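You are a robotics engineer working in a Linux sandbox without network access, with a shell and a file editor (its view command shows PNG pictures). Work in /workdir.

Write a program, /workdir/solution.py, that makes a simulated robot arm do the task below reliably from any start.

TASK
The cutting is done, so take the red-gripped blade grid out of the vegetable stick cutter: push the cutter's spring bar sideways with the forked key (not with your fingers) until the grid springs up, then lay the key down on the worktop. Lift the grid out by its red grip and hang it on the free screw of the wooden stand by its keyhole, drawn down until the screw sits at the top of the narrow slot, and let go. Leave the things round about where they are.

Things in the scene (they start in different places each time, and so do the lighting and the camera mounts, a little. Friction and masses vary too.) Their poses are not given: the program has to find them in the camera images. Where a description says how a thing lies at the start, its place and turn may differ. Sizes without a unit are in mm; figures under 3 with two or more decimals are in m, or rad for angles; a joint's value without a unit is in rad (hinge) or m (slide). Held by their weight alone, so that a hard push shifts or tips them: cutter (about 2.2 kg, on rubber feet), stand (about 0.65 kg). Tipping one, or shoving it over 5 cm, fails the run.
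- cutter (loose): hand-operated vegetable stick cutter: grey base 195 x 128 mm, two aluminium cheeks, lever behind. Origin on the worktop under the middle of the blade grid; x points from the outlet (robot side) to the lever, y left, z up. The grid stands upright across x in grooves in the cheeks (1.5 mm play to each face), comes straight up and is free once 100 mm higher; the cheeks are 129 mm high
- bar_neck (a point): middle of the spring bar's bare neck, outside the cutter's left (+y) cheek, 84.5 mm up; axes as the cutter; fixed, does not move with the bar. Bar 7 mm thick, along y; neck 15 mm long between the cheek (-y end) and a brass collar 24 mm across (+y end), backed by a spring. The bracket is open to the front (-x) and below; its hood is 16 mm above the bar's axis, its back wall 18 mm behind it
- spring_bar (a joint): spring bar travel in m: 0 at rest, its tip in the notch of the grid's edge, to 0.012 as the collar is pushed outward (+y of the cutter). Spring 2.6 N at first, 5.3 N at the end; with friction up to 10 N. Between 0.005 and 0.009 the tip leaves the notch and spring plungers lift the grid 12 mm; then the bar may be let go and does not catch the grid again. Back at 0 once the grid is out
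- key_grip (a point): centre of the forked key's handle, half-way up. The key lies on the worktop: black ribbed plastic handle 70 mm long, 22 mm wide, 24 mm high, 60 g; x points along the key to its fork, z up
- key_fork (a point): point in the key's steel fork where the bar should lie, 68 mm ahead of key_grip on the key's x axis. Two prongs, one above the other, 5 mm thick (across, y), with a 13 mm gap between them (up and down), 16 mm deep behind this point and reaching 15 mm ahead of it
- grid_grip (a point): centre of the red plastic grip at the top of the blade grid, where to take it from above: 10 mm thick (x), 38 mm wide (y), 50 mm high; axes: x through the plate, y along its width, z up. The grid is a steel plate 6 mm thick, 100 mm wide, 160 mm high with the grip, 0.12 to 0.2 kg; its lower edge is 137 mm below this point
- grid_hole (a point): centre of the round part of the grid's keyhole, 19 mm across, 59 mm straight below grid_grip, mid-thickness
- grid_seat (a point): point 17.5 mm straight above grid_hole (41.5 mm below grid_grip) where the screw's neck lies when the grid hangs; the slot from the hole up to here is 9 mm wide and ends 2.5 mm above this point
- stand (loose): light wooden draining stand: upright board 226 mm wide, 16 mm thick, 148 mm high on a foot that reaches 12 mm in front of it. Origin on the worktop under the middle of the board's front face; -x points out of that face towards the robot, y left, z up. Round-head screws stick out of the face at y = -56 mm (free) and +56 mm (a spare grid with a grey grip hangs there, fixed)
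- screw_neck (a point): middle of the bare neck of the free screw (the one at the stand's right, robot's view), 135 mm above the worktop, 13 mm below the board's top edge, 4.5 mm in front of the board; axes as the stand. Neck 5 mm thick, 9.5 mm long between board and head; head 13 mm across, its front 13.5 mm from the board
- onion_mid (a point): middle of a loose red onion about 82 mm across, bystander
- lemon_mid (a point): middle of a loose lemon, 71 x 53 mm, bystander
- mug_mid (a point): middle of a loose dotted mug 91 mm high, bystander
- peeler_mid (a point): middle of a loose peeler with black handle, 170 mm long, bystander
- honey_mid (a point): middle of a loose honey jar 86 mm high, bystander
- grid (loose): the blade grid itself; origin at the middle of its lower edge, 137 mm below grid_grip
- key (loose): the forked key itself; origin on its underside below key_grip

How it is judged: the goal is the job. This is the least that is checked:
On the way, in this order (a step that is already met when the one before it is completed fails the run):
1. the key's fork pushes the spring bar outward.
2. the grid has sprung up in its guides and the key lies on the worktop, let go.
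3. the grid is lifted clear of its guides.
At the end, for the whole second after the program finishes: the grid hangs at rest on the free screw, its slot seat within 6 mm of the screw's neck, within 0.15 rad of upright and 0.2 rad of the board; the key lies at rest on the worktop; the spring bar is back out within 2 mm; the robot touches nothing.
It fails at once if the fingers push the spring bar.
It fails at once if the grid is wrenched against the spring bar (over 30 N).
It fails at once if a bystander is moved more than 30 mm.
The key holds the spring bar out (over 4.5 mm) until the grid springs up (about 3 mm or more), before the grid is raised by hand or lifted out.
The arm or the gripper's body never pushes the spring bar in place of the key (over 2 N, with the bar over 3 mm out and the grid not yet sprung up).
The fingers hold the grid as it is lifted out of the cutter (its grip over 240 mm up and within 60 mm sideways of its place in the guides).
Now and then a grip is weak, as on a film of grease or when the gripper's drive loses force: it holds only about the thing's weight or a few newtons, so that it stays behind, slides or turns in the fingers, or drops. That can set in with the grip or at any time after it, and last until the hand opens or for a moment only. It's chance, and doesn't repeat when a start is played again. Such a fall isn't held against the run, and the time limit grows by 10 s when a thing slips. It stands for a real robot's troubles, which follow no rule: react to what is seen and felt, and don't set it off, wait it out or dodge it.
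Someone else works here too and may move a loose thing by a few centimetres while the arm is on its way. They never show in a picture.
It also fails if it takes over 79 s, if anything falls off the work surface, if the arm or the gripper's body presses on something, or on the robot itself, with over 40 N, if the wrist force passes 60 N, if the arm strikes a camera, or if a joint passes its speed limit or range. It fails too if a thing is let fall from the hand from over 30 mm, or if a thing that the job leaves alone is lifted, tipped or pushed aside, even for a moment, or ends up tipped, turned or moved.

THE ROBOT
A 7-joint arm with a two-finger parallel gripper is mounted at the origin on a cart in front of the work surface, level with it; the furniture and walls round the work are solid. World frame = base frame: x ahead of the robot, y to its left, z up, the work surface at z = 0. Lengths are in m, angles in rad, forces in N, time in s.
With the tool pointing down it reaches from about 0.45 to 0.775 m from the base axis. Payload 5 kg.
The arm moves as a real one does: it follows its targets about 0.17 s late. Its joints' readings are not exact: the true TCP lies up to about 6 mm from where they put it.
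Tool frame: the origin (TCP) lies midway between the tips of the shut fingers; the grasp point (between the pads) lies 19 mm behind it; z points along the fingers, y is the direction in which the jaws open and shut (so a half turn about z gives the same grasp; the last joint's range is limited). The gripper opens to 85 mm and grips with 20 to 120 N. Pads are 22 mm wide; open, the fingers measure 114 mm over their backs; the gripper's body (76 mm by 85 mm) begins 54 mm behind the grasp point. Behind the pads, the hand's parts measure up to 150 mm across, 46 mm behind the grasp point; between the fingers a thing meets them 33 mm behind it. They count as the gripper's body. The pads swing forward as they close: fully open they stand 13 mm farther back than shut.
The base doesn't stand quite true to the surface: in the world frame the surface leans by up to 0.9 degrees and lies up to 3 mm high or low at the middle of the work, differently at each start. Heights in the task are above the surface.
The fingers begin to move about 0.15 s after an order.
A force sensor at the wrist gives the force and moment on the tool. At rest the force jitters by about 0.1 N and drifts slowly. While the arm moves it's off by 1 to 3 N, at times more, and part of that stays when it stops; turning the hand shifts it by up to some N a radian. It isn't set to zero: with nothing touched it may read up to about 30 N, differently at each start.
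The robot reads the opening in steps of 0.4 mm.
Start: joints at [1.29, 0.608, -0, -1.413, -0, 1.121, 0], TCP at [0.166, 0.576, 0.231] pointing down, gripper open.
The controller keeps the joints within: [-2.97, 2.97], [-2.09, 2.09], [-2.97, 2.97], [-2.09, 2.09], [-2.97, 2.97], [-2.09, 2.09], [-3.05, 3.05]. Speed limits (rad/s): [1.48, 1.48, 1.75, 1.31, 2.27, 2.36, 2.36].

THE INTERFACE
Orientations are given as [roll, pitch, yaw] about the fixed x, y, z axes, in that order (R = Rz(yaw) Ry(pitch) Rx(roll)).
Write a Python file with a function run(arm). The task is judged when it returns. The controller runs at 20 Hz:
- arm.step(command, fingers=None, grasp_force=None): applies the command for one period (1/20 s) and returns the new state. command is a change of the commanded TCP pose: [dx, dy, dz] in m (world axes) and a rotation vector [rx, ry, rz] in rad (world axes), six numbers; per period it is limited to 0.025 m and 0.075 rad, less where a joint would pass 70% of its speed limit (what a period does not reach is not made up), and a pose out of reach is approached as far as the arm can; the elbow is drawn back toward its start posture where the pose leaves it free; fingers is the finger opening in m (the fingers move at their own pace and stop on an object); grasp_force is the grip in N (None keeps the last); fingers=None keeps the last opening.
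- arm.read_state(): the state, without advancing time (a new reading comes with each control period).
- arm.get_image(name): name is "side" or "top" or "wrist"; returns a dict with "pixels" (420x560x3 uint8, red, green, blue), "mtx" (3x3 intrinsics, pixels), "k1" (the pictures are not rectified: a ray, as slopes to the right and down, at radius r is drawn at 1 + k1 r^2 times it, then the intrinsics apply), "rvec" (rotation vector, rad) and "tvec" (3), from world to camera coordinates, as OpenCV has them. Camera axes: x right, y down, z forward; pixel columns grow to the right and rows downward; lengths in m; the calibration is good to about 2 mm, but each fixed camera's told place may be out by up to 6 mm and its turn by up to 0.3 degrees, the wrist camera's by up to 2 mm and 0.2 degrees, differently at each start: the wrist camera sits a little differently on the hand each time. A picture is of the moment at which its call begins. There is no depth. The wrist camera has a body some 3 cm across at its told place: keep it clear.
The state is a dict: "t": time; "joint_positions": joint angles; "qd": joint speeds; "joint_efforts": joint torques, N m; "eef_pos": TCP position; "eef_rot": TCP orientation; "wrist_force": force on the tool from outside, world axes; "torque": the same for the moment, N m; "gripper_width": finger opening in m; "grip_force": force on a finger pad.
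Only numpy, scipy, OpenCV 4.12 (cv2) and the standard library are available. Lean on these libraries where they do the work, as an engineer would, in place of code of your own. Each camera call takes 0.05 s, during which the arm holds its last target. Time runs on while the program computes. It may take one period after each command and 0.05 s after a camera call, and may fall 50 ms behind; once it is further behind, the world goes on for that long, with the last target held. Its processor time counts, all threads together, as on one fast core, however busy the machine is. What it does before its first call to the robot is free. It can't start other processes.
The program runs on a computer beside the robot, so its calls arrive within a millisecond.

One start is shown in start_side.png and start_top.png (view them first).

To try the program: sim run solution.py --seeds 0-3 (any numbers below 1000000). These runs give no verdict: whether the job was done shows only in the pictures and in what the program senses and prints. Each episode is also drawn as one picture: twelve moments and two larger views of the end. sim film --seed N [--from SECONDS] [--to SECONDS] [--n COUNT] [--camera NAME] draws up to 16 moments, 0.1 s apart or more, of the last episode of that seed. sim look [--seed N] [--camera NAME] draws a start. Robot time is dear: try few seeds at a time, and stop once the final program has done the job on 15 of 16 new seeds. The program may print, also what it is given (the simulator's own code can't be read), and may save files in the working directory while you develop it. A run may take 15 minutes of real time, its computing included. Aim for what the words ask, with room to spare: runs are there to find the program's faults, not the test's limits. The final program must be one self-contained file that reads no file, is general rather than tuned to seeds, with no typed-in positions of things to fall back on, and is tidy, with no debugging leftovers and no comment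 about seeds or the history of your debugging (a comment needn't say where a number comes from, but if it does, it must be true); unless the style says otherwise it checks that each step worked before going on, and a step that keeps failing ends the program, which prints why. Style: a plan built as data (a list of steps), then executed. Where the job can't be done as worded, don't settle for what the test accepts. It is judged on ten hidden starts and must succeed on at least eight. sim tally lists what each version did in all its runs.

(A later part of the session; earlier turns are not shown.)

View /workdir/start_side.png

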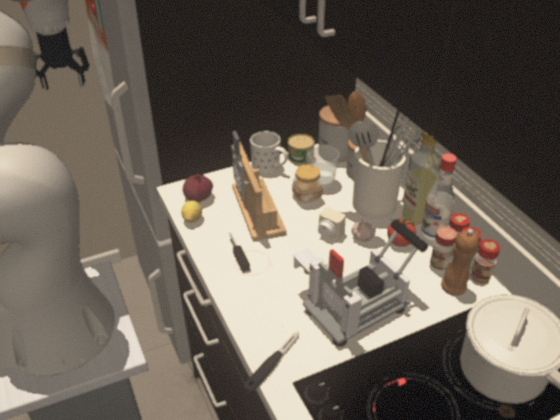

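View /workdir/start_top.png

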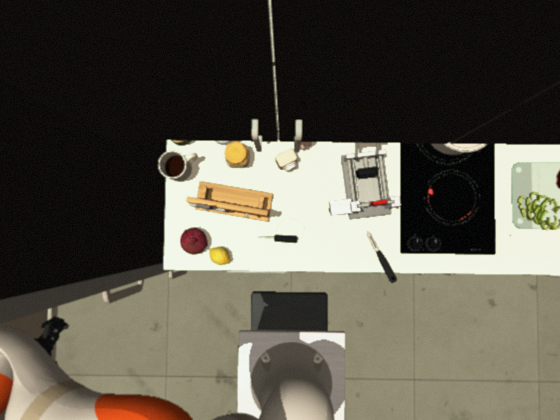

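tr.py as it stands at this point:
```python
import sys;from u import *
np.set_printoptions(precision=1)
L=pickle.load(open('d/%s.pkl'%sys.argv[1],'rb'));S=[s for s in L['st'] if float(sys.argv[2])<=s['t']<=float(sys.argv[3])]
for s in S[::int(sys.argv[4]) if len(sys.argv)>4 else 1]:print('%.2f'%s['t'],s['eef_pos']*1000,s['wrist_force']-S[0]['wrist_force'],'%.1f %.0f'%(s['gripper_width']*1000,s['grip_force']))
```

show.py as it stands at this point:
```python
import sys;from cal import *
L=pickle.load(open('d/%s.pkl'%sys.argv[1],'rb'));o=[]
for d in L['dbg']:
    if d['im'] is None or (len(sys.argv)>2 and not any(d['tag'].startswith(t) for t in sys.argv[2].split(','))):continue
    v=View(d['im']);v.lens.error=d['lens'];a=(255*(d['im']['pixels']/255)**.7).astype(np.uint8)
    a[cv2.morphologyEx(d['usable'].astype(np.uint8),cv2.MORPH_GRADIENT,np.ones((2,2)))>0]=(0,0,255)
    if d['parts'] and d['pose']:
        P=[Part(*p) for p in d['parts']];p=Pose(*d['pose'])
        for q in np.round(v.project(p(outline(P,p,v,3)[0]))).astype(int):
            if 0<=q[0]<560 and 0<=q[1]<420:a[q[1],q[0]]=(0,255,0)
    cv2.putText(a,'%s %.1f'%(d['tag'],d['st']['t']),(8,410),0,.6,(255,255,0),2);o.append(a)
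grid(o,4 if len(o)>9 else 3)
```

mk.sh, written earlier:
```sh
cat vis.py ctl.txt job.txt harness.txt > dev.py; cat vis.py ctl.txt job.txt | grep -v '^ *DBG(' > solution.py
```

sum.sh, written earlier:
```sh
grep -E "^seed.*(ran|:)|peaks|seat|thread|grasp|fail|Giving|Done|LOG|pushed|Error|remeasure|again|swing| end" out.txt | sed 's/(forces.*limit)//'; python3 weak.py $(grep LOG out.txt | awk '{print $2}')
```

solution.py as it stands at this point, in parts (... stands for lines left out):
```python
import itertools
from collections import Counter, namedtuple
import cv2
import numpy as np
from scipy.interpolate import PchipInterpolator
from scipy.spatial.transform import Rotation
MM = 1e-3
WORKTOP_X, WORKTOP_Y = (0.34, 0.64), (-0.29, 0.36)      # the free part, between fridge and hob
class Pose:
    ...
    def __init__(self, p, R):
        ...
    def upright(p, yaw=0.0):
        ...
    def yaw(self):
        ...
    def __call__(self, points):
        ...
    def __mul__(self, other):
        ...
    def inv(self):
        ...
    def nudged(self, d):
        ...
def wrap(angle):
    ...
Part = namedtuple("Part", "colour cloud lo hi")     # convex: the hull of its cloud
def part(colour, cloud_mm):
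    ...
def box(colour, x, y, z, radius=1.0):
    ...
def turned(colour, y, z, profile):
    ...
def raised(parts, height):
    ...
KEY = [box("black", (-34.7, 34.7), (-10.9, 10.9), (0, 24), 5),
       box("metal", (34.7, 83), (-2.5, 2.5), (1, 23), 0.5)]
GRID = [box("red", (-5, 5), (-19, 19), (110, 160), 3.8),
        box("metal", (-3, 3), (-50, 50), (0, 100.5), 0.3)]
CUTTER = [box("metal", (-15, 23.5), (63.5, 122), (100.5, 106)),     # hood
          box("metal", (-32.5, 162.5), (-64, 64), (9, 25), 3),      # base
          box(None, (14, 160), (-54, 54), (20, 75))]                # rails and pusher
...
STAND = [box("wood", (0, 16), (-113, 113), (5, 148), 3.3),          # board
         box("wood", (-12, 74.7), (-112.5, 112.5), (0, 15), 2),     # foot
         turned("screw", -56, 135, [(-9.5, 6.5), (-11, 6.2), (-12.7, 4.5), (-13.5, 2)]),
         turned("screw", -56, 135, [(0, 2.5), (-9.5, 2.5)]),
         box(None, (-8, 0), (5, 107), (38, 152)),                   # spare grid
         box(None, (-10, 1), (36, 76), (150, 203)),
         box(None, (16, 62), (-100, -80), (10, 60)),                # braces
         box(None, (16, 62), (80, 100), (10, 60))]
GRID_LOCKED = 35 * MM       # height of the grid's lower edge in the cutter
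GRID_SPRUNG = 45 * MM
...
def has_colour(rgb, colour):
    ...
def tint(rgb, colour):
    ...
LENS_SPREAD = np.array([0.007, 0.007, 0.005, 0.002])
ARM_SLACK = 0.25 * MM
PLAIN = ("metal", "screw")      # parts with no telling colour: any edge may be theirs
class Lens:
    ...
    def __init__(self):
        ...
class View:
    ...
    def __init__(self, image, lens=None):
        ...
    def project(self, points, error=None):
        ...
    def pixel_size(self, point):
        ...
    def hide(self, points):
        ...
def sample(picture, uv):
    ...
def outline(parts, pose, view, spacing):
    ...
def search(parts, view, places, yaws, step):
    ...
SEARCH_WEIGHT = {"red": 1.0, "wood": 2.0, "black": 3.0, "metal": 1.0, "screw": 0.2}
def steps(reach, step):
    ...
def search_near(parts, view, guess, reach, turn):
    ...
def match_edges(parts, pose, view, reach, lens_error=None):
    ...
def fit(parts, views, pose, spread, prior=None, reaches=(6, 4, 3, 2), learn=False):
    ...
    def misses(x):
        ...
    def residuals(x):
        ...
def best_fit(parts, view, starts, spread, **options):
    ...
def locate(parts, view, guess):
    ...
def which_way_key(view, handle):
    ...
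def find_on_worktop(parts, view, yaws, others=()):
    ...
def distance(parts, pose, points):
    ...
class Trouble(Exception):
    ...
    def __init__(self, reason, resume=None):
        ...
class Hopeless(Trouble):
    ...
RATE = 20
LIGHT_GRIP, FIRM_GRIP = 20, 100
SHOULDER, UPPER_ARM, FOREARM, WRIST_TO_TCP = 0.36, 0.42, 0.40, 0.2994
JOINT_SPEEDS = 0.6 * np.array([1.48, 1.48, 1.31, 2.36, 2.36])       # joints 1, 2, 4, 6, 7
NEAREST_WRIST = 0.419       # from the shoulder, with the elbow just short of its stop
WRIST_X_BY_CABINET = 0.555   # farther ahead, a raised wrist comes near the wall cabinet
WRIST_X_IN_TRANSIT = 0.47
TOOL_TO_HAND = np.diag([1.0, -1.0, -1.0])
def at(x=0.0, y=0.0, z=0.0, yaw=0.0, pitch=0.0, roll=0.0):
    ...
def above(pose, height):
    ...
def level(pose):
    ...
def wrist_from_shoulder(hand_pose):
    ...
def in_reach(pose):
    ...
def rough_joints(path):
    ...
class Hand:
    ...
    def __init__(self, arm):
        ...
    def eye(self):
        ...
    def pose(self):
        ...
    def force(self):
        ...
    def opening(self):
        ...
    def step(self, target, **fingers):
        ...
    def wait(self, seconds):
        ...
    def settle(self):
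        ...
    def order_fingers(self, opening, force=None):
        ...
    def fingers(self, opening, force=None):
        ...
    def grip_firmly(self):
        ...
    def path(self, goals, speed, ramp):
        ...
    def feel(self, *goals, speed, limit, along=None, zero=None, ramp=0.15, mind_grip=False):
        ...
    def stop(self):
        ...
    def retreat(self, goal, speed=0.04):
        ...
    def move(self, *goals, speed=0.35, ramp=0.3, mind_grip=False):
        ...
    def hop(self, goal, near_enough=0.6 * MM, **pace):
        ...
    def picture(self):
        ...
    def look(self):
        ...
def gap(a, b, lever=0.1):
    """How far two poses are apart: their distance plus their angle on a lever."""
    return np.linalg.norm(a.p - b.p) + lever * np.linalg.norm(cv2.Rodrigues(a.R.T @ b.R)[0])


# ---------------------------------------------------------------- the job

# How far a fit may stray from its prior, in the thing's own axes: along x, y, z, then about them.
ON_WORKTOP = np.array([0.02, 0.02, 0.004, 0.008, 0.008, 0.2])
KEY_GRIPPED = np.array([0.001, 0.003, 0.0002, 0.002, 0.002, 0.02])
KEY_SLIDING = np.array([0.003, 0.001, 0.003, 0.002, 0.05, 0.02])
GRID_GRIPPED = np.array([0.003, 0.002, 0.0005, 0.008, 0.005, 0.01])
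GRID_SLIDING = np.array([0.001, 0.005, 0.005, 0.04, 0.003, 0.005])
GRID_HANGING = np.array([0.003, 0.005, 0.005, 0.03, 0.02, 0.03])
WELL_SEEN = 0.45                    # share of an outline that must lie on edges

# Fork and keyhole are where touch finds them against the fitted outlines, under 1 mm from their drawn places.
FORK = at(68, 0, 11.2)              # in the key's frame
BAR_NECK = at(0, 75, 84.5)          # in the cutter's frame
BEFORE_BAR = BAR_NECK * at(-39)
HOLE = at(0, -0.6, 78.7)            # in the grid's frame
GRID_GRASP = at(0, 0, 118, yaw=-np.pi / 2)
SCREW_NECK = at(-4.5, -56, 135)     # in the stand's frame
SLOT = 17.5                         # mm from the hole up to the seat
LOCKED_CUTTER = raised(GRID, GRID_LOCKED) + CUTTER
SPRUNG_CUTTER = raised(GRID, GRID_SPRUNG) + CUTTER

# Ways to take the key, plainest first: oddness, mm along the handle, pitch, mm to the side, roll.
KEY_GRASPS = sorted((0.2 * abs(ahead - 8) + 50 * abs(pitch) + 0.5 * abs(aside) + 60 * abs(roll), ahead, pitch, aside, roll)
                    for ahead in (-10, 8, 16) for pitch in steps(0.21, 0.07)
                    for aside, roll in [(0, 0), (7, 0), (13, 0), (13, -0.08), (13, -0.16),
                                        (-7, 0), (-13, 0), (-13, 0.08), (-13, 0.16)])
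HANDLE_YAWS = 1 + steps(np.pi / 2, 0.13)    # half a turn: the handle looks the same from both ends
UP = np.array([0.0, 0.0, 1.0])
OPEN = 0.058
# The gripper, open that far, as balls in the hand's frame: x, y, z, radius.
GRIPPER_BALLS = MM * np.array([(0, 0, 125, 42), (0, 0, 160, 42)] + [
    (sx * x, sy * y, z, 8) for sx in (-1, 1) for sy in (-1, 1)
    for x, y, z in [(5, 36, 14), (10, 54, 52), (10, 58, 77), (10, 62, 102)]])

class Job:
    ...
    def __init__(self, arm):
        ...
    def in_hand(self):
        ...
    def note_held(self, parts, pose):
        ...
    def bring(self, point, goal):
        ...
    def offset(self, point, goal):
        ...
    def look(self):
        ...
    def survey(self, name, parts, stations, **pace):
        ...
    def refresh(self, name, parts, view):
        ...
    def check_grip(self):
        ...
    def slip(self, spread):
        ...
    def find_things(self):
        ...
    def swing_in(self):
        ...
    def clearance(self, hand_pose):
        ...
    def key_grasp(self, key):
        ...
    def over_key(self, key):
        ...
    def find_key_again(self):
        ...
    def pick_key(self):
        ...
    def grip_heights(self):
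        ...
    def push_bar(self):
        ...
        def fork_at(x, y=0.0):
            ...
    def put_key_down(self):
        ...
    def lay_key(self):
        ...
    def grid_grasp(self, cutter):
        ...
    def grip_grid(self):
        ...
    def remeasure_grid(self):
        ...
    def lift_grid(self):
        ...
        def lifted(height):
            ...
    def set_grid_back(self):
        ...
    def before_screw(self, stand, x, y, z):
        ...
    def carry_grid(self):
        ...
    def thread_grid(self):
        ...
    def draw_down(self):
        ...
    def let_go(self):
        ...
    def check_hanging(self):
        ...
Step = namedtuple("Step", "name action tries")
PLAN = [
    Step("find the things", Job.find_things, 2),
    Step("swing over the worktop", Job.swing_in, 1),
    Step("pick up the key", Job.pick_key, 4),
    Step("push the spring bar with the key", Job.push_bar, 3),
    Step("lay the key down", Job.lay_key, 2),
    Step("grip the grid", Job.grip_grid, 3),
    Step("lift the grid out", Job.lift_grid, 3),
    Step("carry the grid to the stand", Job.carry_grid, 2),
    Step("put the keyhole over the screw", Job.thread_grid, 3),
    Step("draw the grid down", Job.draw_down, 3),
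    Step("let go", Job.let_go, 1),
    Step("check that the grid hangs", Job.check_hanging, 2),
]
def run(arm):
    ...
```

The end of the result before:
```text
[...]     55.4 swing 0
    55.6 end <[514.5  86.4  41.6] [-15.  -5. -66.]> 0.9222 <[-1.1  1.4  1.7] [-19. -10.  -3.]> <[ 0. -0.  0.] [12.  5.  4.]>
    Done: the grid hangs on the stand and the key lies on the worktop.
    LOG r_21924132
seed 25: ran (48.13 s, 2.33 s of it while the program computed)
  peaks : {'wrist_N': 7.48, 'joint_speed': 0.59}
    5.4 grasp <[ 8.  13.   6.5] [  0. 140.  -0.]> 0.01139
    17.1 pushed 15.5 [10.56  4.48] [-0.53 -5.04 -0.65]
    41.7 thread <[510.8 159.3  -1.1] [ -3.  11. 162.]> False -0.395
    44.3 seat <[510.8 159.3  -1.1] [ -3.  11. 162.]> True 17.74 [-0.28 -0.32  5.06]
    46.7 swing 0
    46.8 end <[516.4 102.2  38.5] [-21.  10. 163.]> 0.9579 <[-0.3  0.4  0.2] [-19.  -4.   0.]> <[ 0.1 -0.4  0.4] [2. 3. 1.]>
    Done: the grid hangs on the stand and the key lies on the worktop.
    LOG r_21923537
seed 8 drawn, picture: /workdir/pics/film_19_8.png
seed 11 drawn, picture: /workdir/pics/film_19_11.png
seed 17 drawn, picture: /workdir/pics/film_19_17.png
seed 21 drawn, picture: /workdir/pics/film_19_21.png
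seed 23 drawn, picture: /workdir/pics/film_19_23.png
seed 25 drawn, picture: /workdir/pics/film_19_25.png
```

```bash
cd /workdir; awk '/^seed 23/,/LOG/' out.txt | head -26;python3 tr.py r_21924132 6.3 9.5 3; python3 show.py r_21924132 key1,keyheld,side,end
```

View /workdir/pics/a.png

View /workdir/pics/film_19_25.png

```text
seed 23: ran (56.88 s, 2.48 s of it while the program computed)
  peaks (forces smoothed over 0.04 s; joint_speed as a share of its limit): {'wrist_N': 6.03, 'joint_speed': 0.59}; upsets: ['key was moved 27 mm at 2.8 s']
  printed:
    0.2 top cutter <[ 490.  -143.5    0. ] [   0.    0. -194.]>
    0.5 top stand <[525. 140.   0.] [  0.   0. -60.]>
    0.6 top key <[433.5 -12.    0. ] [   0.    0. 1065.]>
    3.6 way <[452.2   5.2   1.7] [   0.   -0. 1024.]> 0.9429
    3.7 refresh stand <[525.4 140.7   2.1] [ -7.  -6. -71.]> 1
    4.5 key1 <[451.9   5.2   2. ] [  -0.    0. 1025.]> 0.8696
    6.2 key1 <[450.8   4.3   3.9] [  -2.    1. 1022.]> 1
    6.2 key <[450.    3.8   4.5] [  -2.    1. 1021.]> [0.87 0.99] [-5.62 -1.76  1.1   0.19]
    6.3 grasp <[16.  13.9  7.5] [-160.   69.  -11.]> 0.01697
    7.9 keyheld <[437.   11.6   5.9] [-162.    3. 1034.]> 0.2467 <[-15.8   2.3  -7. ] [ -1. -70.  14.]> 0.02475 16.85
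    'pick up the key' failed, trying again: the fingers did not close on the key's handle
    7.9 slip <[436.4  11.1   5.9] [-162.  -37. 1044.]> 0.255 <[-0.8  0.3  0.1] [ -0. -42.   3.]> [0.24] 0.02475 16.85
    8.4 lay <[-0.1 -0.4  2.5] [ 0. -0.  0.]>
    11.5 way <[438.9  10.8   3.6] [   1.   -0. 1158.]> 0.9412
    11.6 refresh stand <[523.3 139.7   2.3] [-10.  -2. -74.]> 0.8915
    12.5 key1 <[439.3  10.6   2.7] [   1.   -0. 1158.]> 0.9118
    13.9 key1 <[439.5  10.8   4.6] [   0.    0. 1158.]> 0.944
    13.9 key <[439.7  10.6   4.3] [  -0.    1. 1158.]> [0.93 0.94] [-5.36 -0.28  1.71  0.3 ]
    13.9 grasp <[ 8.  13.   5.8] [-0. 70. -0.]> 0.01364
    15.7 keyheld <[427.8  15.5   4.4] [  -0.    1. 1164.]> 0.7451 <[-7.8 -0.  -6.4] [ -0. -70.   6.]> 0.02138 23.38
    17.1 slip <[427.6  15.6  18.9] [  -0.   10. 1163.]> 0.8039 <[-0.   0.1 -0.3] [-0.  8. -1.]> [0.73] 0.01912 102.5
    19.6 cutter1 <[ 485.4 -143.2    4.3] [ -10.    4. -185.]> 0.822
    21.0 cutter1 <[ 484.9 -143.8    5.5] [ -11.    3. -183.]> 0.7789
6.31 [444.1  19.3  49.5] [0. 0. 0.] 58.1 0
6.46 [444.4  20.   48.6] [ 0.1 -0.5  0.4] 58.1 0
6.61 [445.4  22.2  44.6] [-0.2 -0.7  0.4] 58.1 0
6.76 [446.2  24.1  36.8] [0.2 0.3 0.3] 58.1 0
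6.91 [446.5  24.7  27.4] [0.1 0.2 0.2] 58.1 0
7.06 [446.5  24.7  18.7] [ 0.6  0.4 -0.7] 58.1 0
7.21 [446.4  24.8  13.7] [ 0.1  0.3 -0.3] 58.1 0
7.36 [446.4  24.8  12.2] [ 0.4  0.  -0.1] 58.1 0
7.51 [446.5  24.8  12. ] [0.7 0.1 0.3] 44.6 0
7.66 [446.6  24.8  12. ] [ 1.4 -1.2  7. ] 24.8 17
7.81 [446.6  24.7  12. ] [ 0.4 -0.7  6.2] 24.8 17
8.06 [446.6  24.8  12.1] [ 0.8 -0.7  3.9] 24.8 17
8.21 [446.4  24.7  13.2] [ 0.1  0.3 -0.6] 24.8 17
8.36 [446.4  24.8  14.5] [ 0.1  0.1 -0.7] 24.8 17
8.51 [446.4  24.7  14.8] [ 0.4  0.  -0.7] 24.8 17
8.66 [446.5  24.8  14.9] [ 0.3  0.2 -0.1] 45.4 0
8.81 [446.4  24.8  14.9] [ 0.2  0.1 -0.3] 58.1 0
8.96 [446.4  24.8  14.9] [ 0.3  0.1 -0.8] 58.1 0
9.11 [446.3  24.8  20.8] [ 0.7 -0.2 -1.6] 58.1 0
9.26 [446.6  24.9  45.7] [ 2.3  0.  -1.2] 58.1 0
9.41 [447.1  25.   78.2] [0.3 0.1 0.7] 58.1 0
```

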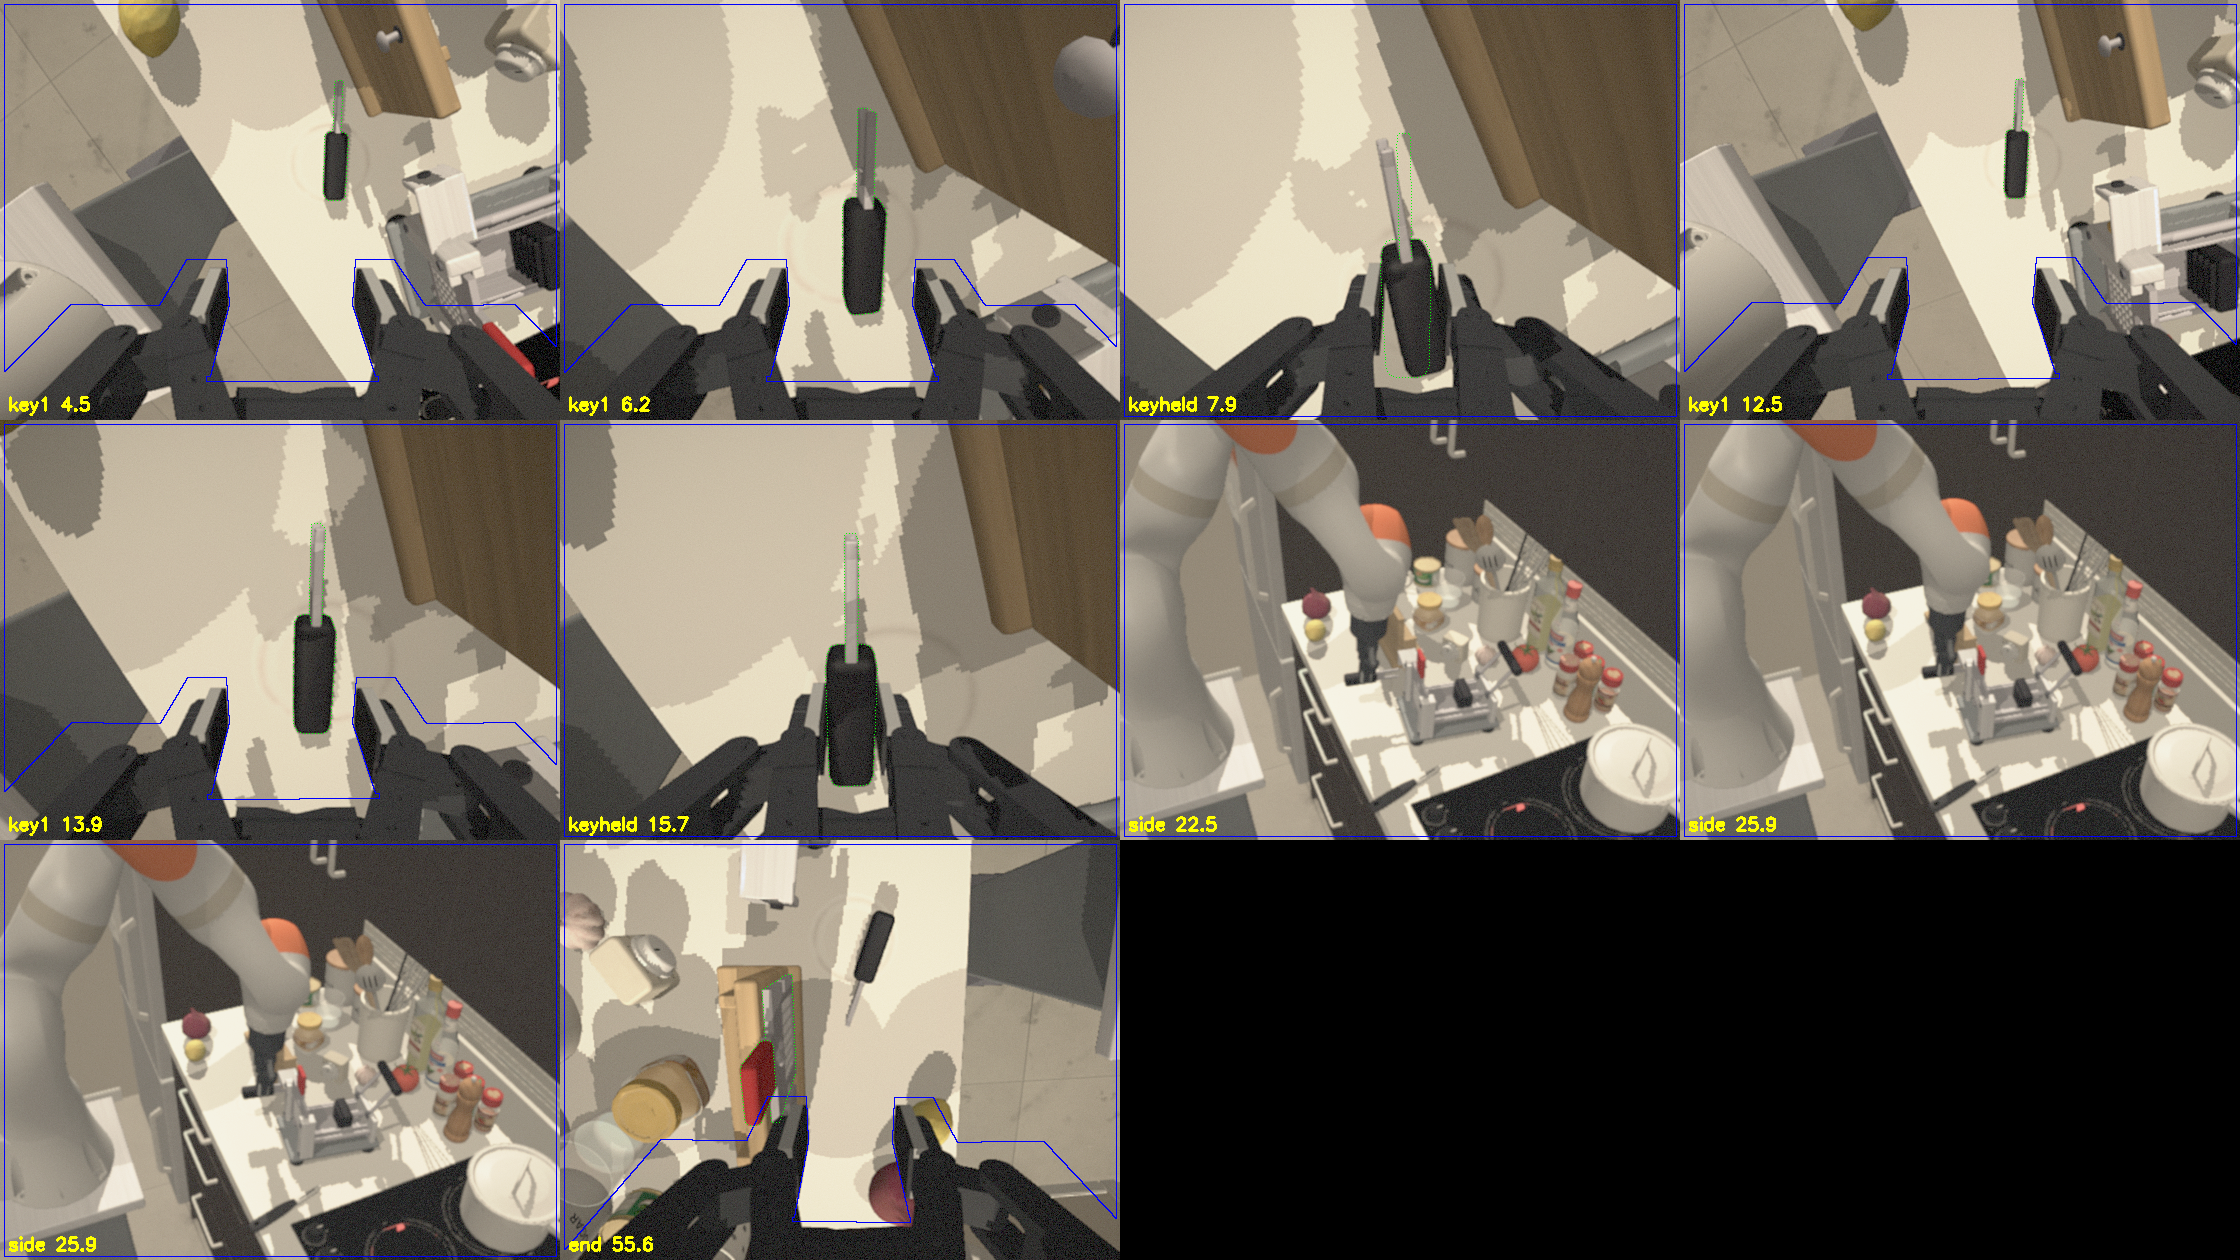

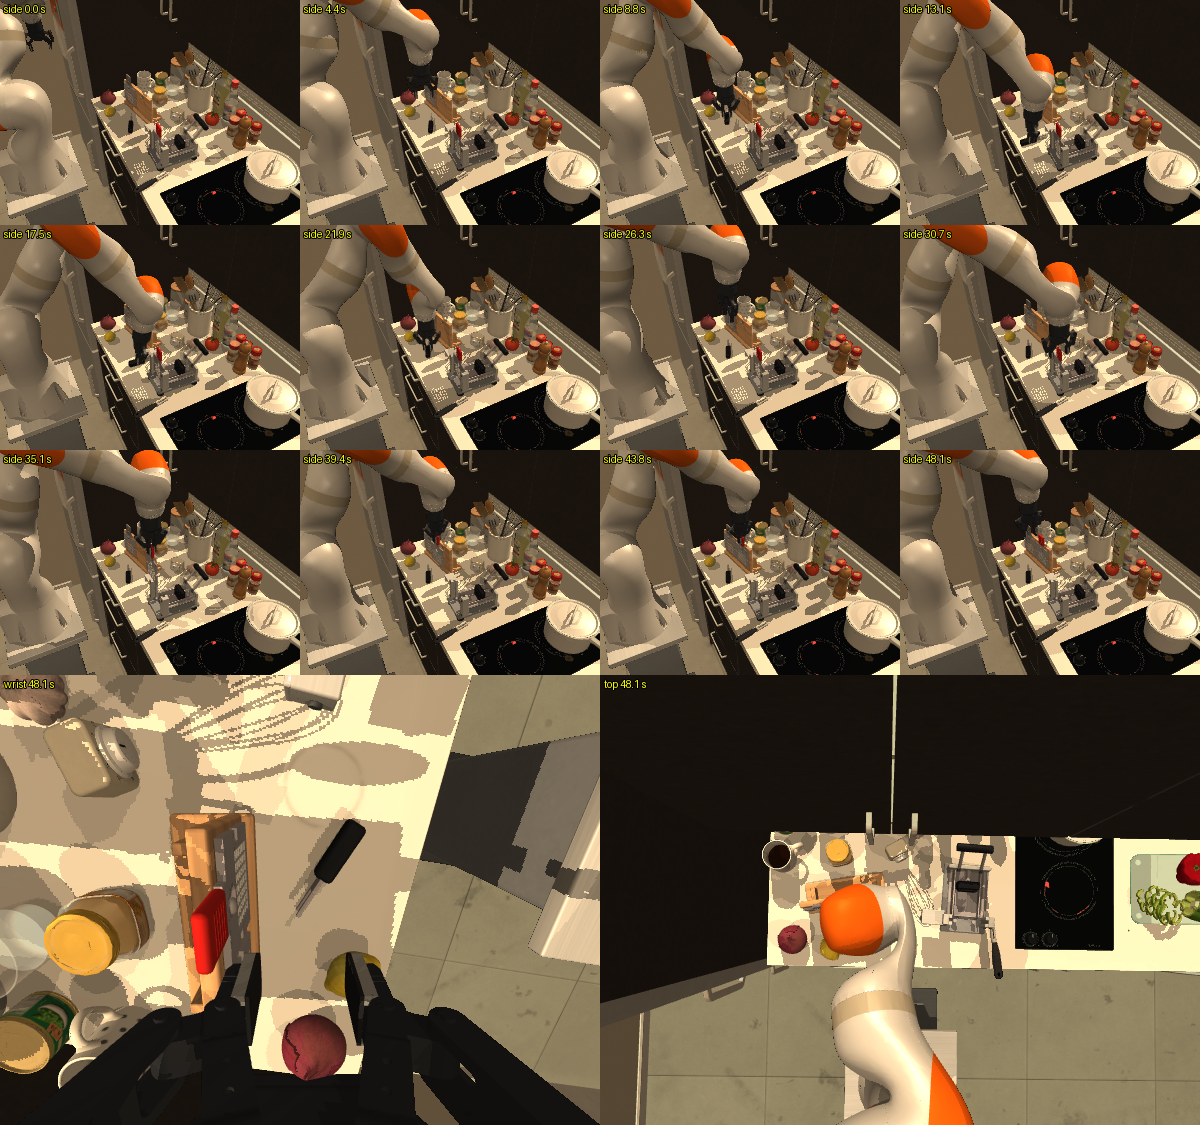

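```bash
cd /workdir; python3 - <<'E'
s=open('job.txt').read()
a=s.index("KEY_GRASPS =");b=s.index("HANDLE_YAWS = 1")
s=s[:a]+'''KEY_GRASPS = sorted(
    (0.2 * abs(ahead - 8) + 50 * abs(pitch) + (0.4 + 0.03 * abs(ahead)) * abs(aside) + 80 * abs(roll),
     ahead, pitch, side * aside, -side * roll)
    for ahead in (-10, 0, 8, 16) for pitch in steps(0.21, 0.07) for side in (-1, 1)
    for aside, roll in [(0, 0), (7, 0), (13, 0), (13, 0.08), (13, 0.16)] if aside or side > 0)
'''+s[b:]
open('job.txt','w').write(s)
E
sh mk.sh; cat > inj.py <<'E'
s=open('dev.py').read()
H='''
_done=set()
def once(k):
    if k in _done: return False
    _done.add(k);print('INJECT',k);return True
'''
a=s+H+'''
_st=Hand.step
def st(self,t,**k):
    if self.firm and self.opening>.015 and t.p[2]>.21 and t.yaw<.7 and once('drop key'): k=dict(fingers=.03);_st(self,t,**k);[_st(self,t) for i in range(6)];k=dict(fingers=0)
    _st(self,t,**k)
Hand.step=st
'''
open('injA.py','w').write(a)
b=s+H+'''
_st=Hand.step
def st(self,t,**k):
    if self.firm and self.opening<.015 and t.p[2]>.255 and once('weak grid'): self.weakened=True
    _st(self,t,**k)
Hand.step=st
_sv=Job.survey
def sv(self,name,*a,**k):
    if name!='key' and once('move '+name): self.where[name]=self.where[name]*at(-20,25,yaw=.1)
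    _sv(self,name,*a,**k)
    if name=='stand' and once('bad z'): self.where[name]=self.where[name]*at(z=5)
Job.survey=sv
'''
open('injB.py','w').write(b)
E
python3 inj.py; sim run injA.py --seeds 31-33 > out.txt;  sim run injB.py --seeds 34 >> out.txt; sh sum.sh
```

```text
seed 31: ran (49.55 s, 0.65 s of it while the program computed)
  peaks : {'wrist_N': 6.71, 'joint_speed': 0.58}; upsets: ['key was moved 18 mm at 3.1 s']
    6.1 grasp <[ 8.  13.5  6.6] [-80.  70.  -6.]> 0.009922
    'push the spring bar with the key' failed, trying again: the grip on the key gave way
    'pick up the key' failed, trying again: the pictures of the key do not agree
    'pick up the key' failed, trying again: the pictures of the key do not agree
    'pick up the key' failed, trying again: the pictures of the key do not agree
    Giving up at 'pick up the key': the pictures of the key do not agree
    LOG r_21939245
seed 32: ran (73.13 s, 1.97 s of it while the program computed)
  peaks : {'wrist_N': 17.34, 'joint_speed': 0.58}
    5.8 grasp <[8. 0. 5.] [0. 0. 0.]> 0.02051
    'pick up the key' failed, trying again: the hand met something on its way
    13.7 grasp <[ 8. -0.  5.] [0. 0. 0.]> 0.02065
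    'push the spring bar with the key' failed, trying again: the grip on the key gave way
    23.3 again <[ 429.7 -145.5   -0.9] [   1.    0. 2212.]> 0.8
    27.6 grasp <[8. 0. 5.] [0. 0. 0.]> 0.01554
    40.2 pushed 15.5 [7.43 5.01] [-0.58 -4.66 -0.06]
    66.9 thread <[497.5 184.9  -0.3] [-5. -1. 11.]> False -0.4159
    69.4 seat <[497.5 184.9  -0.3] [-5. -1. 11.]> True 17.21 [-0.81 -0.71  4.85]
    71.7 swing 3
    71.8 end <[493.6 128.2  39.9] [-16.  -4.  16.]> 0.871 <[-1.   0.5  1.4] [-17.  -6.   3.]> <[ 0.2 -0.2  0. ] [5. 4. 3.]>
    Done: the grid hangs on the stand and the key lies on the worktop.
    LOG r_21944360
seed 33: ran (55.87 s, 1.37 s of it while the program computed)
  peaks : {'wrist_N': 7.14, 'joint_speed': 0.62}; upsets: ['key was moved 18 mm at 4.3 s']
    8.4 grasp <[ 8.  13.5  6.6] [-80.  70.  -6.]> 0.001165
    'push the spring bar with the key' failed, trying again: the grip on the key gave way
    18.9 again <[464.7 -87.6   0.4] [   -1.     0. -2856.]> 0.6552
    23.4 grasp <[ 8. -0.  5.] [0. 0. 0.]> 0.02718
    'pick up the key' failed, trying again: the fingers did not close on the key's handle
    33.2 grasp <[-10.   0.   5.] [0. 0. 0.]> 0.01673
    'pick up the key' failed, trying again: the fingers did not close on the key's handle
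    43.3 grasp <[8. 0. 5.] [0. 0. 0.]> 0.02902
    'pick up the key' failed, trying again: the fingers did not close on the key's handle
    53.0 grasp <[-10.   0.   5.] [0. 0. 0.]> 0.01543
    Giving up at 'pick up the key': the fingers did not close on the key's handle
    LOG r_21941486
seed 31 drawn, picture: /workdir/pics/film_22_31.png
seed 32 drawn, picture: /workdir/pics/film_22_32.png
seed 33 drawn, picture: /workdir/pics/film_22_33.png
seed 34: ran (50.91 s, 2.16 s of it while the program computed)
  peaks : {'wrist_N': 4.77, 'joint_speed': 0.63}
    5.4 grasp <[8. 0. 5.] [0. 0. 0.]> 0.04059
    17.5 pushed 15.5 [ 9.39 -6.38] [ 0.06 -4.91 -0.2 ]
    43.7 thread <[516.2 158.2   2.2] [-1.  6. 60.]> False -0.5141
    45.8 seat <[516.2 158.2   2.2] [-1.  6. 60.]> True 14.84 [-0.2  -0.1   1.19]
    48.1 swing 0
    48.2 end <[522.1  96.9  43.1] [ 11.  63. 125.]> 0.3739 <[ 1.7 -6.8  5. ] [12. 55. 13.]> <[ 6.8 -0.1 -3.3] [-1.  1. 53.]>
    'check that the grid hangs' failed, trying again: the grid is not seen hanging on the screw
    49.0 swing 0
    49.1 end <[522.   97.5  43.3] [ 15.  62. 127.]> 0.3739 <[ 1.6 -6.6  5.2] [16. 55. 15.]> <[ 6.8 -0.1 -3.2] [-1.  2. 53.]>
    Giving up at 'check that the grid hangs': the grid is not seen hanging on the screw
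    LOG r_21953405
seed 34 drawn, picture: /workdir/pics/film_23_34.png
r_21944360 11 [(7.5, 5.4), (7.6, 5.2), (7.6, 4.7), (7.7, 4.6), (7.7, 4.5), (7.8, 4.4), (7.8, 4.4), (7.9, 4.3), (7.9, 4.3), (8.0, 4.3), (8.0, 4.3)]
```

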